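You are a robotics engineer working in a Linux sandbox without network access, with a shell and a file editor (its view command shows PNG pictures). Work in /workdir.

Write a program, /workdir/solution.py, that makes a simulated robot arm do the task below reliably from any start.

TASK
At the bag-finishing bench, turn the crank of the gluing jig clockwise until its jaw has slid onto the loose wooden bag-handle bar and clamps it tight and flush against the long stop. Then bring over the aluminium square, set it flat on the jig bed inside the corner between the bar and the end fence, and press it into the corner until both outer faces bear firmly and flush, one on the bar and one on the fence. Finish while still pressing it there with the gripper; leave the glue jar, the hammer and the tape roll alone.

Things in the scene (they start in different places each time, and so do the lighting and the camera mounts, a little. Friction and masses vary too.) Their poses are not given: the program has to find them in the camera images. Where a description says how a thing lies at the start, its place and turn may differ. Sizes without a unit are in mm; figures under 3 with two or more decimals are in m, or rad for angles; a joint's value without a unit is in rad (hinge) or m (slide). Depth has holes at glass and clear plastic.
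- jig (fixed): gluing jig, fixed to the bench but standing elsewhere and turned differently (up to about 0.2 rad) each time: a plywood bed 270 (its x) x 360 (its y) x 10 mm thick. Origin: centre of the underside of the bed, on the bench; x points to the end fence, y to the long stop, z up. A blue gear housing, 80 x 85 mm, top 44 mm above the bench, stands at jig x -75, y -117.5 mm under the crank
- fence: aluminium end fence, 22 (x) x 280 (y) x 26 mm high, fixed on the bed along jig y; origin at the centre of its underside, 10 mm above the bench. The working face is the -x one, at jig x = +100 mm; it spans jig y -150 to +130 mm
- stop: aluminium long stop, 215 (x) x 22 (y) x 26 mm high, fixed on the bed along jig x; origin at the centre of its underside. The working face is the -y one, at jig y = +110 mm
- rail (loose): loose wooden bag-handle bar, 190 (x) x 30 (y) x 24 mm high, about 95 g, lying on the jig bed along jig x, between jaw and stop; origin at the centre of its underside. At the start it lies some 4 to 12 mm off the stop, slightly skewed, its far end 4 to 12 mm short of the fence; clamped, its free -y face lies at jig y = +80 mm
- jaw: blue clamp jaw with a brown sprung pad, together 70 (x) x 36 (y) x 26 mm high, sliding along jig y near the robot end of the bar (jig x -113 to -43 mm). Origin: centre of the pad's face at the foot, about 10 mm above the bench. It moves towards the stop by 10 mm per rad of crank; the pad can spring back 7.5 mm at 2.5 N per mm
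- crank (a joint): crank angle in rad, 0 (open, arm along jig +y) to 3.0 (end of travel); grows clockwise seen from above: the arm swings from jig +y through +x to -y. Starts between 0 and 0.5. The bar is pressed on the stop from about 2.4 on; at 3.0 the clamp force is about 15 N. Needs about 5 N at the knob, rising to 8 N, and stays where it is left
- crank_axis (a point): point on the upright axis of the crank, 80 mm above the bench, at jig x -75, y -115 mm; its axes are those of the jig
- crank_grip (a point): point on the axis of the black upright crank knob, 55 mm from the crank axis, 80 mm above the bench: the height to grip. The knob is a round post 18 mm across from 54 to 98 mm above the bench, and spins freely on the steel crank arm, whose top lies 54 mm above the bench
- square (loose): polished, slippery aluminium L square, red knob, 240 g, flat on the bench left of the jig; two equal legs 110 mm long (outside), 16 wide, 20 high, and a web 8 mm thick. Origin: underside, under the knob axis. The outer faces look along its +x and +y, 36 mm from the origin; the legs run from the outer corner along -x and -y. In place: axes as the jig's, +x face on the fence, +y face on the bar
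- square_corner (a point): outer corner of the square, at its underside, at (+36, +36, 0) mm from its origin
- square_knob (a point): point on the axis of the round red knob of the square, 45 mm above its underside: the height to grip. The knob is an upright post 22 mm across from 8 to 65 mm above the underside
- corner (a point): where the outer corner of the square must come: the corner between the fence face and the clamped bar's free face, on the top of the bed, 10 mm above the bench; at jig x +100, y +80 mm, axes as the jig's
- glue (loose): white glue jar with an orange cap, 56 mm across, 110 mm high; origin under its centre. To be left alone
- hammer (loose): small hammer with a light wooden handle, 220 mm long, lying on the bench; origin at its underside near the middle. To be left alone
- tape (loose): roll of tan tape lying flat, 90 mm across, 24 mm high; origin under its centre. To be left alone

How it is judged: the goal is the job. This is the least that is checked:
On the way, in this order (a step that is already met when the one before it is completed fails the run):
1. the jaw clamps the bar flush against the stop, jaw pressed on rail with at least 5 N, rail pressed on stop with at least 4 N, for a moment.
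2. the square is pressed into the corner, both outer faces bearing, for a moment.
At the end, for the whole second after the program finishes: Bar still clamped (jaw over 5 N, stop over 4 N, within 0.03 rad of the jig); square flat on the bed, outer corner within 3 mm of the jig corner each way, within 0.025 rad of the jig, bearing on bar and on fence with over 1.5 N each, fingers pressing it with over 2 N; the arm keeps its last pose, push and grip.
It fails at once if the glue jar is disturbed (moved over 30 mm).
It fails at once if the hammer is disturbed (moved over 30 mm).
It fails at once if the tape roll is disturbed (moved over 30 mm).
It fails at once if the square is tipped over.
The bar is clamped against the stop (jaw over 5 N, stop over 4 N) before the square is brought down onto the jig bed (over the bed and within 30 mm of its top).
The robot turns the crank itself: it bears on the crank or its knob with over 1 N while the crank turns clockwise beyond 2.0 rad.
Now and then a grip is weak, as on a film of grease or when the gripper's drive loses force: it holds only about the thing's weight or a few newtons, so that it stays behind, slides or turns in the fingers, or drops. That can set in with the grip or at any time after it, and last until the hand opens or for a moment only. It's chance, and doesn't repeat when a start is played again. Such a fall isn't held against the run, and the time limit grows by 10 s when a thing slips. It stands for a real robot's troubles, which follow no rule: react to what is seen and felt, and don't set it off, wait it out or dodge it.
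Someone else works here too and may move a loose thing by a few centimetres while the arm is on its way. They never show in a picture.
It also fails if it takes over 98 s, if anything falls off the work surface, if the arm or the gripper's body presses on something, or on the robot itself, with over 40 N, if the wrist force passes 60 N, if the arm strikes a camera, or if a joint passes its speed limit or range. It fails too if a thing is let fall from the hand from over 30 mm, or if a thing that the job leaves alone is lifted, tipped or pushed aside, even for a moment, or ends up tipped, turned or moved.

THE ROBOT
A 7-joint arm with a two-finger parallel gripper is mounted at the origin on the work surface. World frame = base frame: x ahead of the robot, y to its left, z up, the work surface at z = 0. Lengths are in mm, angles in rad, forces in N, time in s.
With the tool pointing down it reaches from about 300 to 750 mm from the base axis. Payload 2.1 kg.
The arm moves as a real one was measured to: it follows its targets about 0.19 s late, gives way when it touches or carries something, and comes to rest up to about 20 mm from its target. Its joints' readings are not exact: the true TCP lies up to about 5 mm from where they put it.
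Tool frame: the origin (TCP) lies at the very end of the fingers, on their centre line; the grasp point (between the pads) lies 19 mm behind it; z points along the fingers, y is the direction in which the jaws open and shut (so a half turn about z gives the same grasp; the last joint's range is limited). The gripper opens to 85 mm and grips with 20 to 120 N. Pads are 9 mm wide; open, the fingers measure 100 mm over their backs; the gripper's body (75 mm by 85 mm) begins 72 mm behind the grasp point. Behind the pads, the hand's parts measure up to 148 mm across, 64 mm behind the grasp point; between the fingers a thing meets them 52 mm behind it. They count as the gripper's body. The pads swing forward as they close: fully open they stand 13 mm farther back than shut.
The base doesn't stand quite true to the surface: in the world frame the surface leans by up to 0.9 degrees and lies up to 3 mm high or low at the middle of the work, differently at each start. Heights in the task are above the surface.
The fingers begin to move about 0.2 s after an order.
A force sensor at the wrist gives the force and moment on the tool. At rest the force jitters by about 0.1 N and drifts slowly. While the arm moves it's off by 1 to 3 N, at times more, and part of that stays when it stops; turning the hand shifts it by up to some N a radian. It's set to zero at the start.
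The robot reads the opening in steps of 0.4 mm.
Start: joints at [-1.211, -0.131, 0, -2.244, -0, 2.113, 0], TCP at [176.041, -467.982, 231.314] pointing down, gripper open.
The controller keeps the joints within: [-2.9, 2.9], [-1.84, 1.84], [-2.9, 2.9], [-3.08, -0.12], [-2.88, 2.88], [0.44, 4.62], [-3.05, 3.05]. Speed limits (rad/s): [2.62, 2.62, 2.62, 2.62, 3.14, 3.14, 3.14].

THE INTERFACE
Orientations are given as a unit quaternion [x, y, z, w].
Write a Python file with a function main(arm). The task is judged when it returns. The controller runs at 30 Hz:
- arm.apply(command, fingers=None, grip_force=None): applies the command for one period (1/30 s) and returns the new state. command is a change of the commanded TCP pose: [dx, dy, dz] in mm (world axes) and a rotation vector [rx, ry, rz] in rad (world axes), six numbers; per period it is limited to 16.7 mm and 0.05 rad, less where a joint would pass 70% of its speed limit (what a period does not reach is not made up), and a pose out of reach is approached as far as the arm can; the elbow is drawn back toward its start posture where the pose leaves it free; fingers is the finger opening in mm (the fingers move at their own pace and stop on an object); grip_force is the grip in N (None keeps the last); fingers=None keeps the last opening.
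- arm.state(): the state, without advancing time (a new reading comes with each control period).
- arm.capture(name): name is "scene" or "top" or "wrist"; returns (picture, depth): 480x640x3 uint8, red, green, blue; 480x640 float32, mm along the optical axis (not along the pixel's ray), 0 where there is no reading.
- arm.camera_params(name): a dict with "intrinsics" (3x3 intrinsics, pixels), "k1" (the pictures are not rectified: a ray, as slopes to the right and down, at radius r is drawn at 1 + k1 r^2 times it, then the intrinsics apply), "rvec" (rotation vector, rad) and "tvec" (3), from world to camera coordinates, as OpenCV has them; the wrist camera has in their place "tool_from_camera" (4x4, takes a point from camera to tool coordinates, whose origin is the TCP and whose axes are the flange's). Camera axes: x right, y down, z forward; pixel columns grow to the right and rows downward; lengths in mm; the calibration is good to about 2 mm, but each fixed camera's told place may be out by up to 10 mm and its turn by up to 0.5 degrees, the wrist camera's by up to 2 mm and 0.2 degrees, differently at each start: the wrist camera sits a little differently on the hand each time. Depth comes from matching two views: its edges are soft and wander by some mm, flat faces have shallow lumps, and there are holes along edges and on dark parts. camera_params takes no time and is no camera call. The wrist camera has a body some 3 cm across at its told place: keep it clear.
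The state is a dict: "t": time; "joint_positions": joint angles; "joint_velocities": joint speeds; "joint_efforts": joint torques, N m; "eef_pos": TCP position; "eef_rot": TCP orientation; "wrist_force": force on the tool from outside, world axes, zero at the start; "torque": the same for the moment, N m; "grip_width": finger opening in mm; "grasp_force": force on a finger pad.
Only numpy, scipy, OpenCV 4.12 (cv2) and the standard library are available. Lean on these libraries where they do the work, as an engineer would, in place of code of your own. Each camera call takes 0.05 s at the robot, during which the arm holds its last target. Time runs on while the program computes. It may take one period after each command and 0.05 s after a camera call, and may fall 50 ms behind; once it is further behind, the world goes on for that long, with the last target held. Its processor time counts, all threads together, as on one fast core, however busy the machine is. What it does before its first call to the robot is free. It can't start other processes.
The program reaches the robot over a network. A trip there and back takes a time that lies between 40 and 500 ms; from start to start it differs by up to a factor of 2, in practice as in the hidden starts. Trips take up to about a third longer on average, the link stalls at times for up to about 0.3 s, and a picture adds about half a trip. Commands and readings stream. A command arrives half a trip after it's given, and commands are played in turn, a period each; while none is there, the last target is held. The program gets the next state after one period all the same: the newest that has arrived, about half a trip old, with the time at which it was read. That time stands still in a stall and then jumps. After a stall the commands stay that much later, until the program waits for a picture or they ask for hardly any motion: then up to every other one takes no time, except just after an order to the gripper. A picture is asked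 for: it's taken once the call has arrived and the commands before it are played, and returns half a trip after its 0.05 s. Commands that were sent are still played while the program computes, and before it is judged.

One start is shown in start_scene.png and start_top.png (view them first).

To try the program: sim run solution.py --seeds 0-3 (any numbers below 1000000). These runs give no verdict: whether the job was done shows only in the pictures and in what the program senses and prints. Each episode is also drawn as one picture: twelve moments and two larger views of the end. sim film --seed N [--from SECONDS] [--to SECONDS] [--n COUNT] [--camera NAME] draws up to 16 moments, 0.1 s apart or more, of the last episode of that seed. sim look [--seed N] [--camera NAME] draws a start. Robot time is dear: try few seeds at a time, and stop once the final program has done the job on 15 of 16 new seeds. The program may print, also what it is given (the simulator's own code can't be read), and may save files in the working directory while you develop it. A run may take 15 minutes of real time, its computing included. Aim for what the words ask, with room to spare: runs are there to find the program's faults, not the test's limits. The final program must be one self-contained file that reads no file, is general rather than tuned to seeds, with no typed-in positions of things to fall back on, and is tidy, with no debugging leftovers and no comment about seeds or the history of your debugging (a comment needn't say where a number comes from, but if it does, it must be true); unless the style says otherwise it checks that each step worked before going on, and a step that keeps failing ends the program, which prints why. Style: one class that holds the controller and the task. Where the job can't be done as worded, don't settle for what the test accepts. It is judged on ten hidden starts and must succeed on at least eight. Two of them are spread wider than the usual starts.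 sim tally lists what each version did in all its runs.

View /workdir/start_scene.png

View /workdir/start_top.png

```bash
cd /workdir; ls -la; sim --help; sim run --help; sim film --help; sim look --help; nproc; python3 -c "import cv2,scipy,numpy;print(cv2.__version__,scipy.__version__,numpy.__version__)"; python3 -c "import matplotlib"
```

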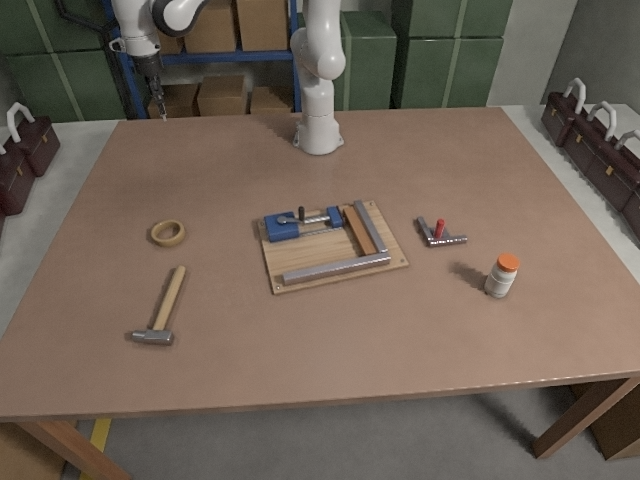

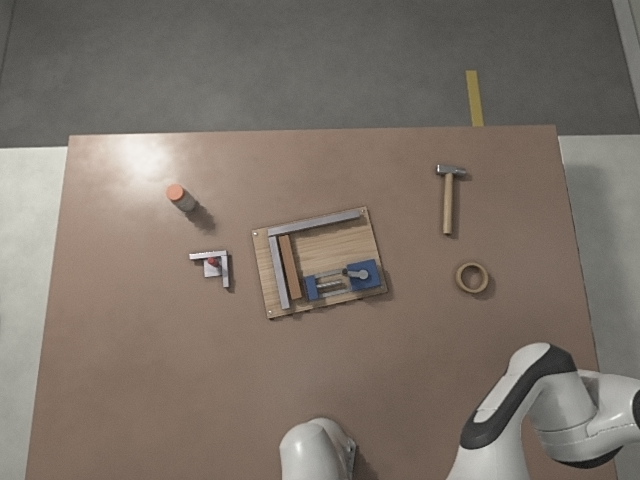

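```text
total 748
drwxr-xr-x  3 agent agent   4096 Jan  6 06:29 .
drwxr-xr-x 23 root  root    4096 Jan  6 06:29 ..
drwxr-xr-x  2 agent agent   4096 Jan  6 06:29 pics
-rw-r--r--  1 agent agent 382423 Jan  1  1970 start_scene.png
-rw-r--r--  1 agent agent 368024 Jan  1  1970 start_top.png
usage: sim [-h] {run,look,film,tally} ...

positional arguments:
  {run,look,film,tally}

options:
  -h, --help            show this help message and exit
usage: sim run [-h] [--seeds SEEDS] [--film] program

positional arguments:
  program

options:
  -h, --help     show this help message and exit
  --seeds SEEDS
  --film
usage: sim film [-h] [--seed SEED] [--from START] [--to STOP] [--n N]
                [--camera CAMERA]

options:
  -h, --help       show this help message and exit
  --seed SEED
  --from START
  --to STOP
  --n N
  --camera CAMERA
usage: sim look [-h] [--seed SEED] [--camera CAMERA]

options:
  -h, --help       show this help message and exit
  --seed SEED
  --camera CAMERA
4
4.12.0 1.16.1 2.3.5
Traceback (most recent call last):
  File "<string>", line 1, in <module>
    import matplotlib
ModuleNotFoundError: No module named 'matplotlib'
```

```bash
cd /workdir; mkdir -p data; cat > probe.py <<'E'
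import numpy as np, pickle, time
from scipy.spatial.transform import Rotation as R
def main(arm):
    out={}
    s=arm.state(); print(s)
    for n in ['scene','top','wrist']:
        out[n]=(arm.capture(n),arm.camera_params(n),arm.state()); print(n,out[n][1],arm.state()['t'])
    p=np.array(s['eef_pos'],float); r=R.from_quat(s['eef_rot'])
    print(r.as_matrix())
    log=[]
    def go(pt,rt,T):
        nonlocal p,r
        n=int(T*30); p0=p.copy(); r0=r; rv=(rt*r0.inv()).as_rotvec()
        for i in range(1,n+31):
            u=min(1,i/n); u=u*u*(3-2*u)
            pn=p0+(np.array(pt)-p0)*u; rn=R.from_rotvec(rv*u)*r0
            st=arm.apply(np.r_[pn-p,(rn*r.inv()).as_rotvec()]); p=pn;r=rn
            log.append((p.copy(),r.as_quat(),st))
        print(pt,st['t'],st['eef_pos'],(R.from_quat(st['eef_rot'])*r.inv()).as_rotvec(),st['wrist_force'],st['joint_positions'])
    D=R.from_euler('x',np.pi)
    for k,(pt,yaw,T) in enumerate([((450,-100,250),0,3),((450,0,200),0,1.5),((450,200,200),0,2),((450,0,200),1.2,2),((450,0,200),-1.2,3)]):
        go(pt,R.from_euler('z',yaw)*D,T)
        out['w%d'%k]=(arm.capture('wrist'),arm.camera_params('wrist'),arm.state())
    out['log']=log
    pickle.dump(out,open('data/p%d.pkl'%int(out['top'][0][0].sum()%10000),'wb'))
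E
sim run probe.py --seeds 0; ls data pics
```

```text
seed 0: ran (19.47 s, 0.05 s of it while the program computed)
  peaks (forces smoothed over 0.04 s; joint_speed as a share of its limit): {'wrist_N': 0.58, 'joint_speed': 0.37}
  printed:
    {'t': 0.0, 'joint_positions': array([-1.21100468e+00, -1.28108866e-01,  9.28954751e-06, -2.24424416e+00,
           -1.48536316e-07,  2.11265790e+00,  9.19105683e-06]), 'joint_velocities': array([-0.00277302, -0.00148107, -0.00233688, -0.00021809,  0.00127512,
            0.00400145,  0.00103611]), 'joint_efforts': array([-9.25167900e-02, -2.65721287e+01, -2.01107632e-01,  2.35769315e+01,
            6.84719942e-01,  2.53356521e+00,  2.65438626e-02]), 'eef_pos': array([ 175.87079361, -467.52367729,  229.57001431]), 'eef_rot': array([ 0.82221507, -0.56917428, -0.00142997, -0.00098907]), 'wrist_force': array([0., 0., 0.]), 'torque': array([-0.00449365, -0.00290666, -0.00675916]), 'grasp_force': 0.0, 'grip_width': 85.47}
    scene {'intrinsics': array([[410.93717561,   0.        , 321.21167405],
           [  0.        , 410.93717561, 233.0070533 ],
           [  0.        ,   0.        ,   1.        ]]), 'k1': -0.05982705730605983, 'rvec': array([ 1.80790428,  1.7083777 , -0.67369615]), 'tvec': array([ -13.43794477, -333.431098  , 1501.9827107 ])} 0.125
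    top {'intrinsics': array([[401.88321526,   0.        , 325.50874427],
           [  0.        , 401.88321526, 238.53347032],
           [  0.        ,   0.        ,   1.        ]]), 'k1': -0.010957772727010436, 'rvec': array([ 2.06796061, -2.12686525,  0.23125153]), 'tvec': array([ -23.09886984,  558.66873195, 1095.17675824])} 0.3583
    wrist {'intrinsics': array([[331.69693629,   0.        , 323.45999114],
           [  0.        , 331.69693629, 235.20943729],
           [  0.        ,   0.        ,   1.        ]]), 'k1': -0.031230530907050268, 'tool_from_camera': array([[ 1.73056037e-04,  9.54725919e-01,  2.97486790e-01,
            -8.31877048e+01],
           [-9.99999699e-01, -5.99021565e-05,  7.73970926e-04,
            -2.38048162e+01],
           [ 7.56750203e-04, -2.97486835e-01,  9.54725621e-01,
            -1.69488010e+02],
           [ 0.00000000e+00,  0.00000000e+00,  0.00000000e+00,
             1.00000000e+00]])} 0.5333
    [[ 3.52077185e-01 -9.35970167e-01 -1.22557733e-03]
     [-9.35964510e-01 -3.52079318e-01  3.25426118e-03]
     [-3.47739181e-03  1.34577310e-06 -9.99993954e-01]]
    (450, -100, 250) 4.5417 [449.42299195 -97.6231144  245.95128927] [ 0.00510596 -0.02082366 -0.0190547 ] [-6.49019654 -2.71201323 -0.30462383] [-0.44188499 -0.28890407  0.21053796 -2.3662571   0.08034438  2.10113678
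     -0.26024881]
    (450, 0, 200) 7.2417 [447.33690627   1.57466544 201.79428925] [0.01724965 0.00856477 0.01354654] [-6.5292644 -2.8164397  0.0224193] [-0.17846207 -0.25076884  0.16840169 -2.444966    0.07192067  2.18742173
     -0.0708674 ]
    (450, 200, 200) 10.4333 [442.79106504 198.14090918 198.13927317] [0.01205832 0.00714625 0.0139634 ] [-6.51719579 -3.08526733  0.10363849] [ 0.20822303 -0.13794687  0.20203817 -2.33838736  0.05135073  2.20071563
      0.36409782]
    (450, 0, 200) 13.6583 [453.62088564   2.99625267 195.54430428] [ 0.00920692  0.01302529 -0.02120697] [-6.21429487 -9.87604194 -0.03231611] [ 0.15753024 -0.21895086 -0.15235498 -2.43025576 -0.02909619  2.20071294
     -1.15252819]
    (450, 0, 200) 17.8417 [453.19206634  -1.90071867 195.64863226] [-0.00698497  0.0129509   0.02242245] [-0.25511135  0.21656317 -0.05654743] [-0.101725   -0.21896425  0.09900736 -2.43155173  0.01766762  2.20071538
      1.16187261]
seed 0 drawn, picture: /workdir/pics/film_1_0.png
1 run
data:
p4465.pkl

pics:
film_1_0.png
```

```bash
cd /workdir; cat > v.py <<'E'
import pickle,cv2,numpy as np
o=pickle.load(open('data/p4465.pkl','rb'))
ims=[]
for k in ['w0','w1','w2','w3']:
    (im,d),_,_=o[k]
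    dd=cv2.applyColorMap(np.clip((d-250)/250*255,0,255).astype('u1'),cv2.COLORMAP_TURBO); dd[d==0]=0
    ims.append(np.hstack([im[...,::-1],dd]))
cv2.imwrite('a.png',np.vstack(ims[:2]));cv2.imwrite('b.png',np.vstack(ims[2:]))
E
python3 v.py
```

View /workdir/a.png

View /workdir/b.png

View /workdir/pics/film_1_0.png

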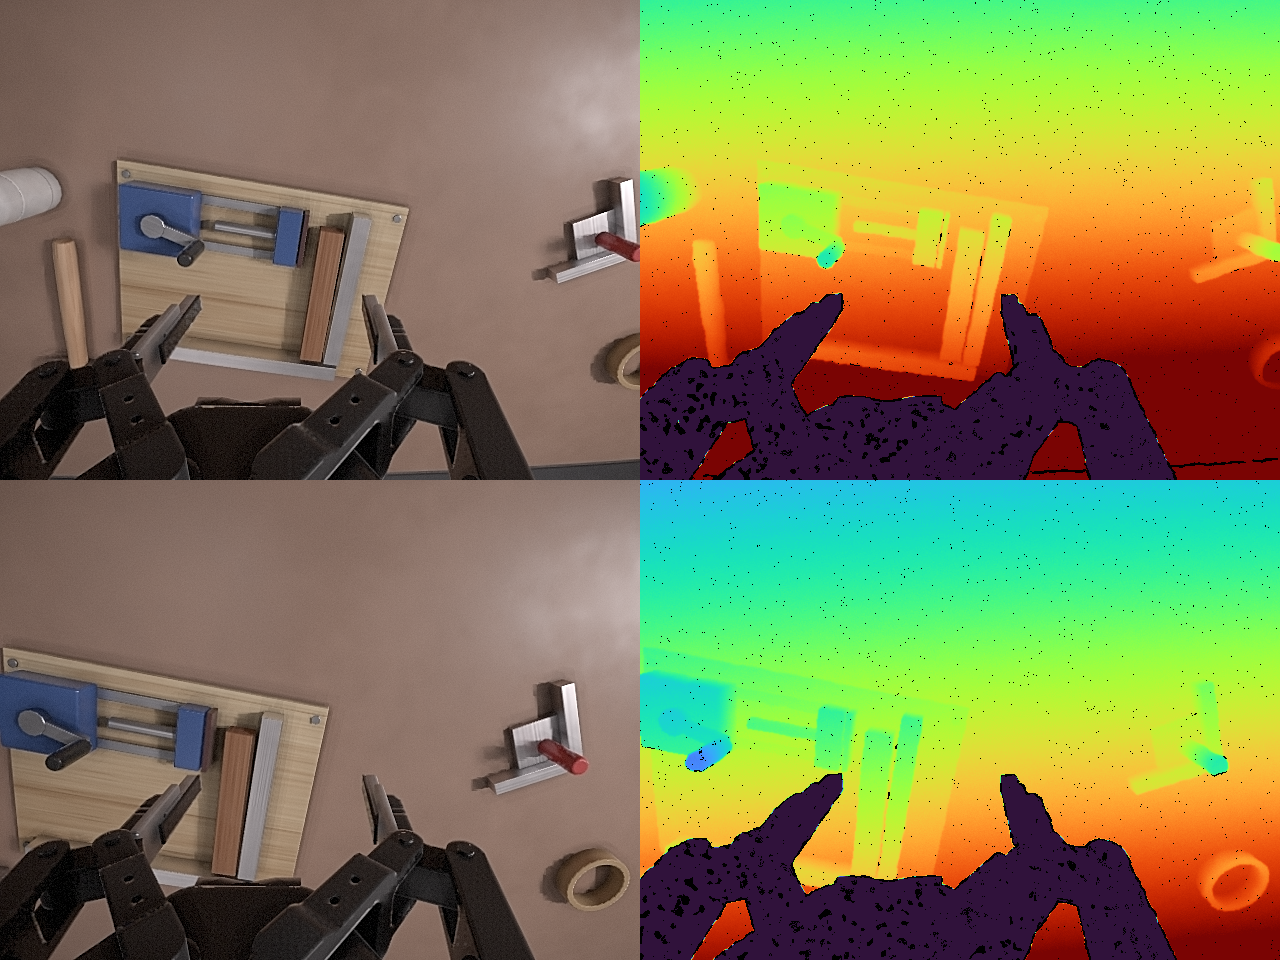

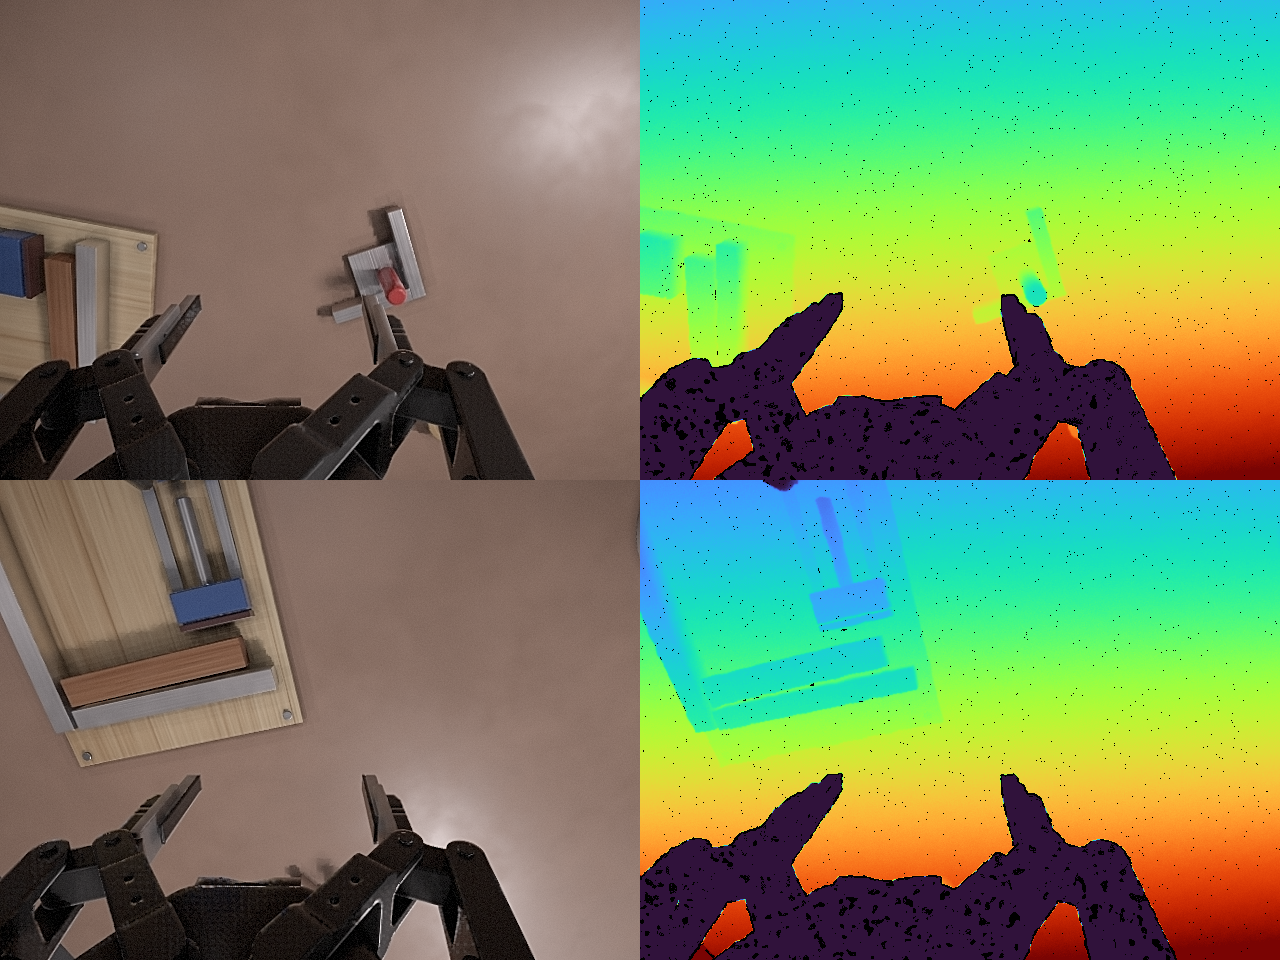

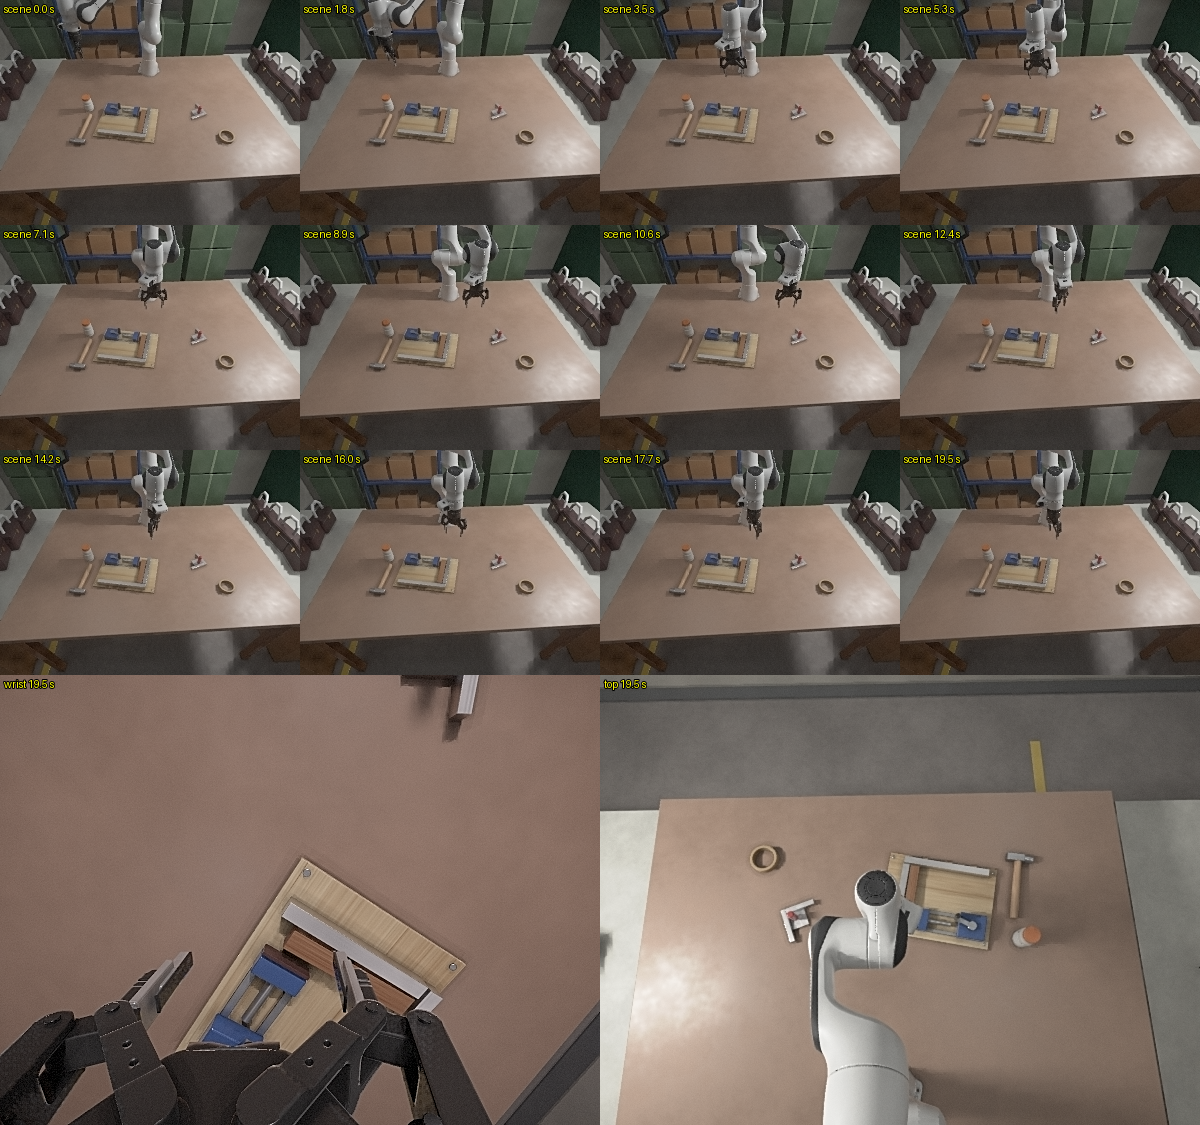

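```bash
cd /workdir; cat > v.py <<'E'
import pickle,cv2,numpy as np
from scipy.spatial.transform import Rotation as R
np.set_printoptions(precision=3,suppress=True,linewidth=160)
o=pickle.load(open('data/p4465.pkl','rb'))
for i,(p,q,s) in enumerate(o['log']):
    if i%5==0 and 90<i<290: print(i,round(s['t'],2),p,s['eef_pos']-p,(R.from_quat(s['eef_rot'])*R.from_quat(q).inv()).as_rotvec(),s['wrist_force'])
def cloud(e):
    (im,d),c,s=e
    K=c['intrinsics'];v,u=np.mgrid[:480,:640]
    r=cv2.undistortPoints(np.stack([u,v],-1).reshape(-1,1,2).astype('f4'),K,np.array([c['k1'],0,0,0])).reshape(480,640,2)
    P=np.dstack([r*d[...,None],d])
    if 'rvec' in c:
        return (P-c['tvec'])@R.from_rotvec(c['rvec']).as_matrix()
    T=c['tool_from_camera'];P=P@T[:3,:3].T+T[:3,3]
    return P@R.from_quat(s['eef_rot']).as_matrix().T+s['eef_pos']
ims=[]
for k in ['top','scene','w0','w1','w2','w3']:
    P=cloud(o[k]);d=o[k][0][1]
    m=(d>0)&(abs(P[...,2])<20)&(P[...,0]>200)&(P[...,0]<800)&(abs(P[...,1])<500)
    Q=P[m]
    w=np.ones(len(Q),bool)
    for t in [8,5,3,2,2]:
        A=np.c_[Q[:,0]-500,Q[:,1],np.ones(len(Q))];c=np.linalg.lstsq(A[w],Q[w,2],rcond=None)[0];r=Q[:,2]-A@c;w=abs(r)<t
    print(k,c*[1000,1000,1],r[abs(r)<6].std())
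    h=P[...,2]-(c[0]*(P[...,0]-500)+c[1]*P[...,1]+c[2])
    dd=cv2.applyColorMap(np.clip((h+10)/70*255,0,255).astype('u1'),cv2.COLORMAP_TURBO); dd[d==0]=0
    ims.append(dd)
cv2.imwrite('a.png',np.vstack([np.hstack(ims[i:i+2]) for i in (0,2,4)]))
E
python3 v.py; for s in 1 2 3 4 5 6 7 8 9 10 11 12; do sim look --seed $s --camera top; done; ls pics
```

View /workdir/a.png

```text
95 3.75 [ 450. -100.  250.] [-2.796 -0.947 -4.379] [-0.008 -0.018 -0.03 ] [-6.212 -2.435 -0.43 ]
100 3.92 [ 450. -100.  250.] [-0.818  1.837 -4.584] [-0.004 -0.018 -0.024] [-6.328 -2.63  -0.521]
105 4.08 [ 450. -100.  250.] [-0.648  1.93  -4.418] [ 0.    -0.019 -0.024] [-6.47  -2.827 -0.019]
110 4.24 [ 450. -100.  250.] [-0.559  2.137 -4.147] [ 0.003 -0.021 -0.024] [-6.453 -2.825  0.029]
115 4.4 [ 450. -100.  250.] [-0.552  2.309 -4.053] [ 0.004 -0.021 -0.021] [-6.674 -2.694 -0.144]
120 4.78 [450.    -99.854 249.927] [-0.64   2.231 -3.985] [ 0.006 -0.021 -0.016] [-6.585 -2.849 -0.315]
125 4.92 [450.    -95.141 247.57 ] [-0.647 -2.447 -1.666] [ 0.007 -0.021 -0.015] [-6.539 -2.893 -0.25 ]
130 5.11 [450.    -84.995 242.498] [ -0.425 -11.301   3.161] [ 0.008 -0.02  -0.012] [-7.013 -3.238 -0.324]
135 5.27 [450.    -71.064 235.532] [  0.375 -20.213   8.87 ] [ 0.01  -0.018 -0.001] [-6.145 -3.878 -0.106]
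140 5.44 [450.    -54.993 227.496] [  1.186 -26.277  13.702] [ 0.012 -0.011  0.011] [-6.704 -3.232  0.475]
145 5.61 [450.    -38.427 219.214] [ -0.879 -28.896  15.838] [0.016 0.002 0.014] [-6.45  -2.718  0.38 ]
150 5.78 [450.    -23.015 211.507] [ -1.966 -28.854  15.896] [0.015 0.007 0.015] [-6.427 -3.877  0.406]
155 5.95 [450.  -10.4 205.2] [ -2.329 -24.642  13.499] [0.012 0.009 0.016] [-5.581 -3.     0.697]
160 6.12 [450.     -2.23  201.115] [ -2.599 -18.183  10.072] [0.01  0.009 0.016] [-6.821 -2.567  0.081]
165 6.28 [450.   0. 200.] [-2.816 -9.088  5.387] [0.01  0.01  0.016] [-7.42  -2.893  0.076]
170 6.45 [450.   0. 200.] [-2.93  -2.266  1.982] [0.01  0.01  0.016] [-6.659 -2.576 -0.23 ]
175 6.61 [450.   0. 200.] [-2.851  0.228  1.199] [0.01  0.01  0.016] [-6.639 -2.837 -0.079]
180 6.77 [450.   0. 200.] [-2.734  0.891  1.376] [0.012 0.009 0.016] [-6.609 -2.997  0.025]
185 6.94 [450.   0. 200.] [-2.657  1.079  1.626] [0.015 0.009 0.014] [-6.635 -2.863  0.069]
190 7.1 [450.   0. 200.] [-2.627  1.437  1.776] [0.017 0.008 0.014] [-6.602 -2.794  0.152]
195 7.47 [450.      0.165 200.   ] [-2.713  1.466  1.75 ] [0.017 0.009 0.013] [-6.576 -2.891 -0.036]
200 7.64 [450.    5.6 200. ] [-2.708 -3.894  1.72 ] [0.018 0.009 0.013] [-6.526 -2.922  0.056]
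205 7.8 [450.     17.702 200.   ] [ -2.721 -14.738   1.688] [0.018 0.009 0.013] [-6.356 -2.977  0.085]
210 7.97 [450.     35.081 200.   ] [ -2.804 -24.84    1.576] [0.018 0.009 0.013] [-7.015 -3.457 -0.055]
215 8.14 [450.    56.35 200.  ] [ -3.145 -33.114   1.44 ] [0.018 0.01  0.013] [-7.233 -3.657  0.112]
220 8.29 [450.     80.119 200.   ] [ -3.841 -41.387   1.063] [0.016 0.009 0.013] [-5.71  -3.282 -0.313]
225 8.45 [450.    104.998 200.   ] [ -5.271 -46.226   0.146] [0.012 0.009 0.014] [-7.565 -3.423  0.415]
230 8.63 [450.  129.6 200. ] [ -7.72  -45.27   -1.247] [0.007 0.007 0.015] [-6.309 -4.518 -1.029]
235 8.81 [450.    152.535 200.   ] [ -8.766 -42.904  -1.223] [0.004 0.006 0.016] [-6.219 -2.873 -0.668]
240 8.96 [450.    172.415 200.   ] [ -8.818 -41.305  -0.881] [0.005 0.005 0.016] [-6.972 -3.903 -0.066]
245 9.13 [450.   187.85 200.  ] [ -8.762 -33.31   -0.857] [0.007 0.005 0.015] [-6.23  -3.318  0.641]
250 9.3 [450.    197.452 200.   ] [ -8.677 -23.745  -1.064] [0.01  0.006 0.014] [-6.751 -3.139 -0.436]
255 9.45 [450. 200. 200.] [ -8.365 -13.289  -1.323] [0.012 0.007 0.014] [-6.489 -2.645  0.58 ]
260 9.63 [450. 200. 200.] [-7.891 -3.837 -1.766] [0.012 0.007 0.014] [-5.955 -2.93   0.237]
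265 9.79 [450. 200. 200.] [-7.671 -1.301 -2.111] [0.012 0.007 0.015] [-6.717 -2.785  0.047]
270 9.95 [450. 200. 200.] [-7.37  -1.551 -2.09 ] [0.012 0.007 0.014] [-6.621 -2.978  0.12 ]
275 10.12 [450. 200. 200.] [-7.128 -2.004 -1.903] [0.012 0.007 0.014] [-6.536 -2.923 -0.021]
280 10.3 [450. 200. 200.] [-7.15  -1.955 -1.843] [0.012 0.007 0.014] [-6.564 -3.127  0.235]
285 10.68 [450.    199.835 200.   ] [-7.253 -1.665 -1.894] [0.012 0.007 0.013] [-6.465 -2.939  0.189]
top [-1.844  9.858  6.149] 2.417249492643928
scene [-4.298 13.341 14.098] 1.876408297600103
w0 [-4.812 -3.87   0.937] 0.9278576246244583
w1 [-2.552 -4.777  2.111] 0.8879527240170629
w2 [ 1.919 -5.784  5.034] 0.843328307481581
w3 [ 3.072 -5.616  2.928] 1.0752362882850006
picture: /workdir/pics/look_1.png
picture: /workdir/pics/look_2.png
picture: /workdir/pics/look_3.png
picture: /workdir/pics/look_4.png
picture: /workdir/pics/look_5.png
picture: /workdir/pics/look_6.png
picture: /workdir/pics/look_7.png
picture: /workdir/pics/look_8.png
picture: /workdir/pics/look_9.png
picture: /workdir/pics/look_10.png
picture: /workdir/pics/look_11.png
picture: /workdir/pics/look_12.png
film_1_0.png
look_1.png
look_10.png
look_11.png
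look_12.png
look_2.png
look_3.png
look_4.png
look_5.png
look_6.png
look_7.png
look_8.png
look_9.png
```

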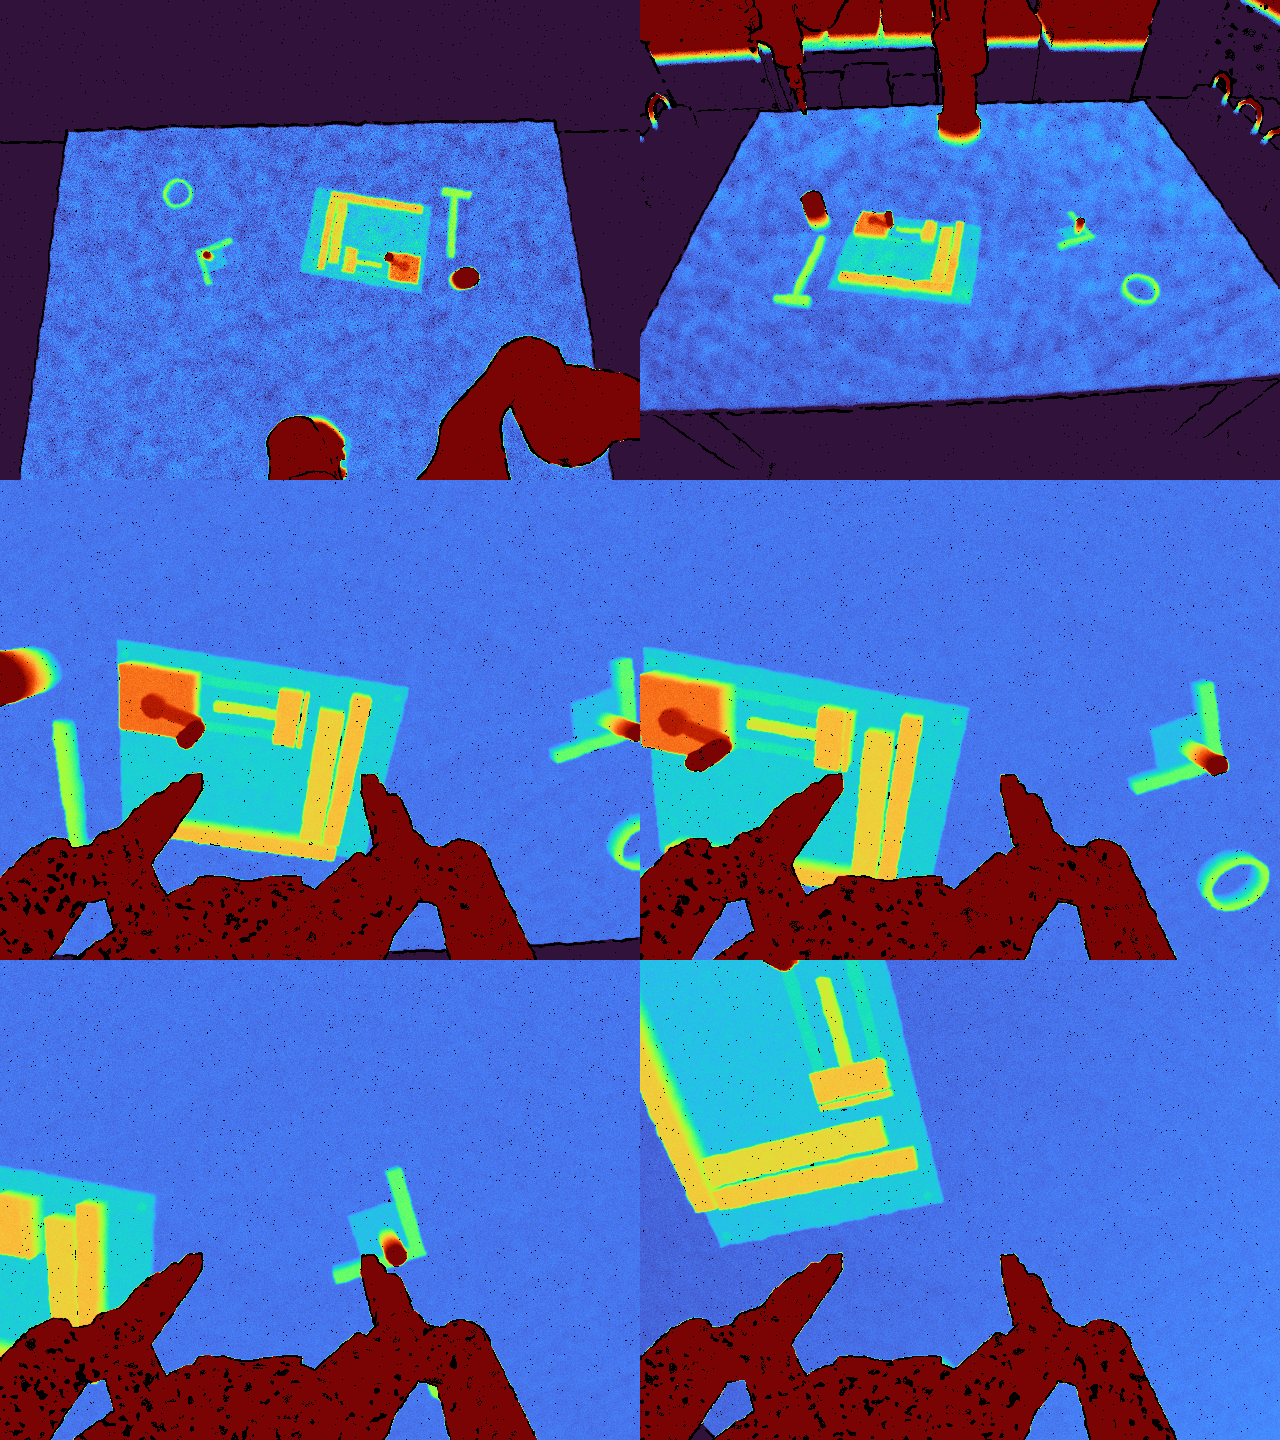

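```bash
cd /workdir; python3 -c "
import cv2,numpy as np
I=[cv2.imread('pics/look_%d.png'%i) for i in range(1,13)];print(I[0].shape)
I=[i[100:400,80:580] for i in I]
cv2.imwrite('a.png',np.vstack([np.hstack(I[i:i+3]) for i in range(0,12,3)]))"
```

View /workdir/a.png

```text
(480, 640, 3)
```

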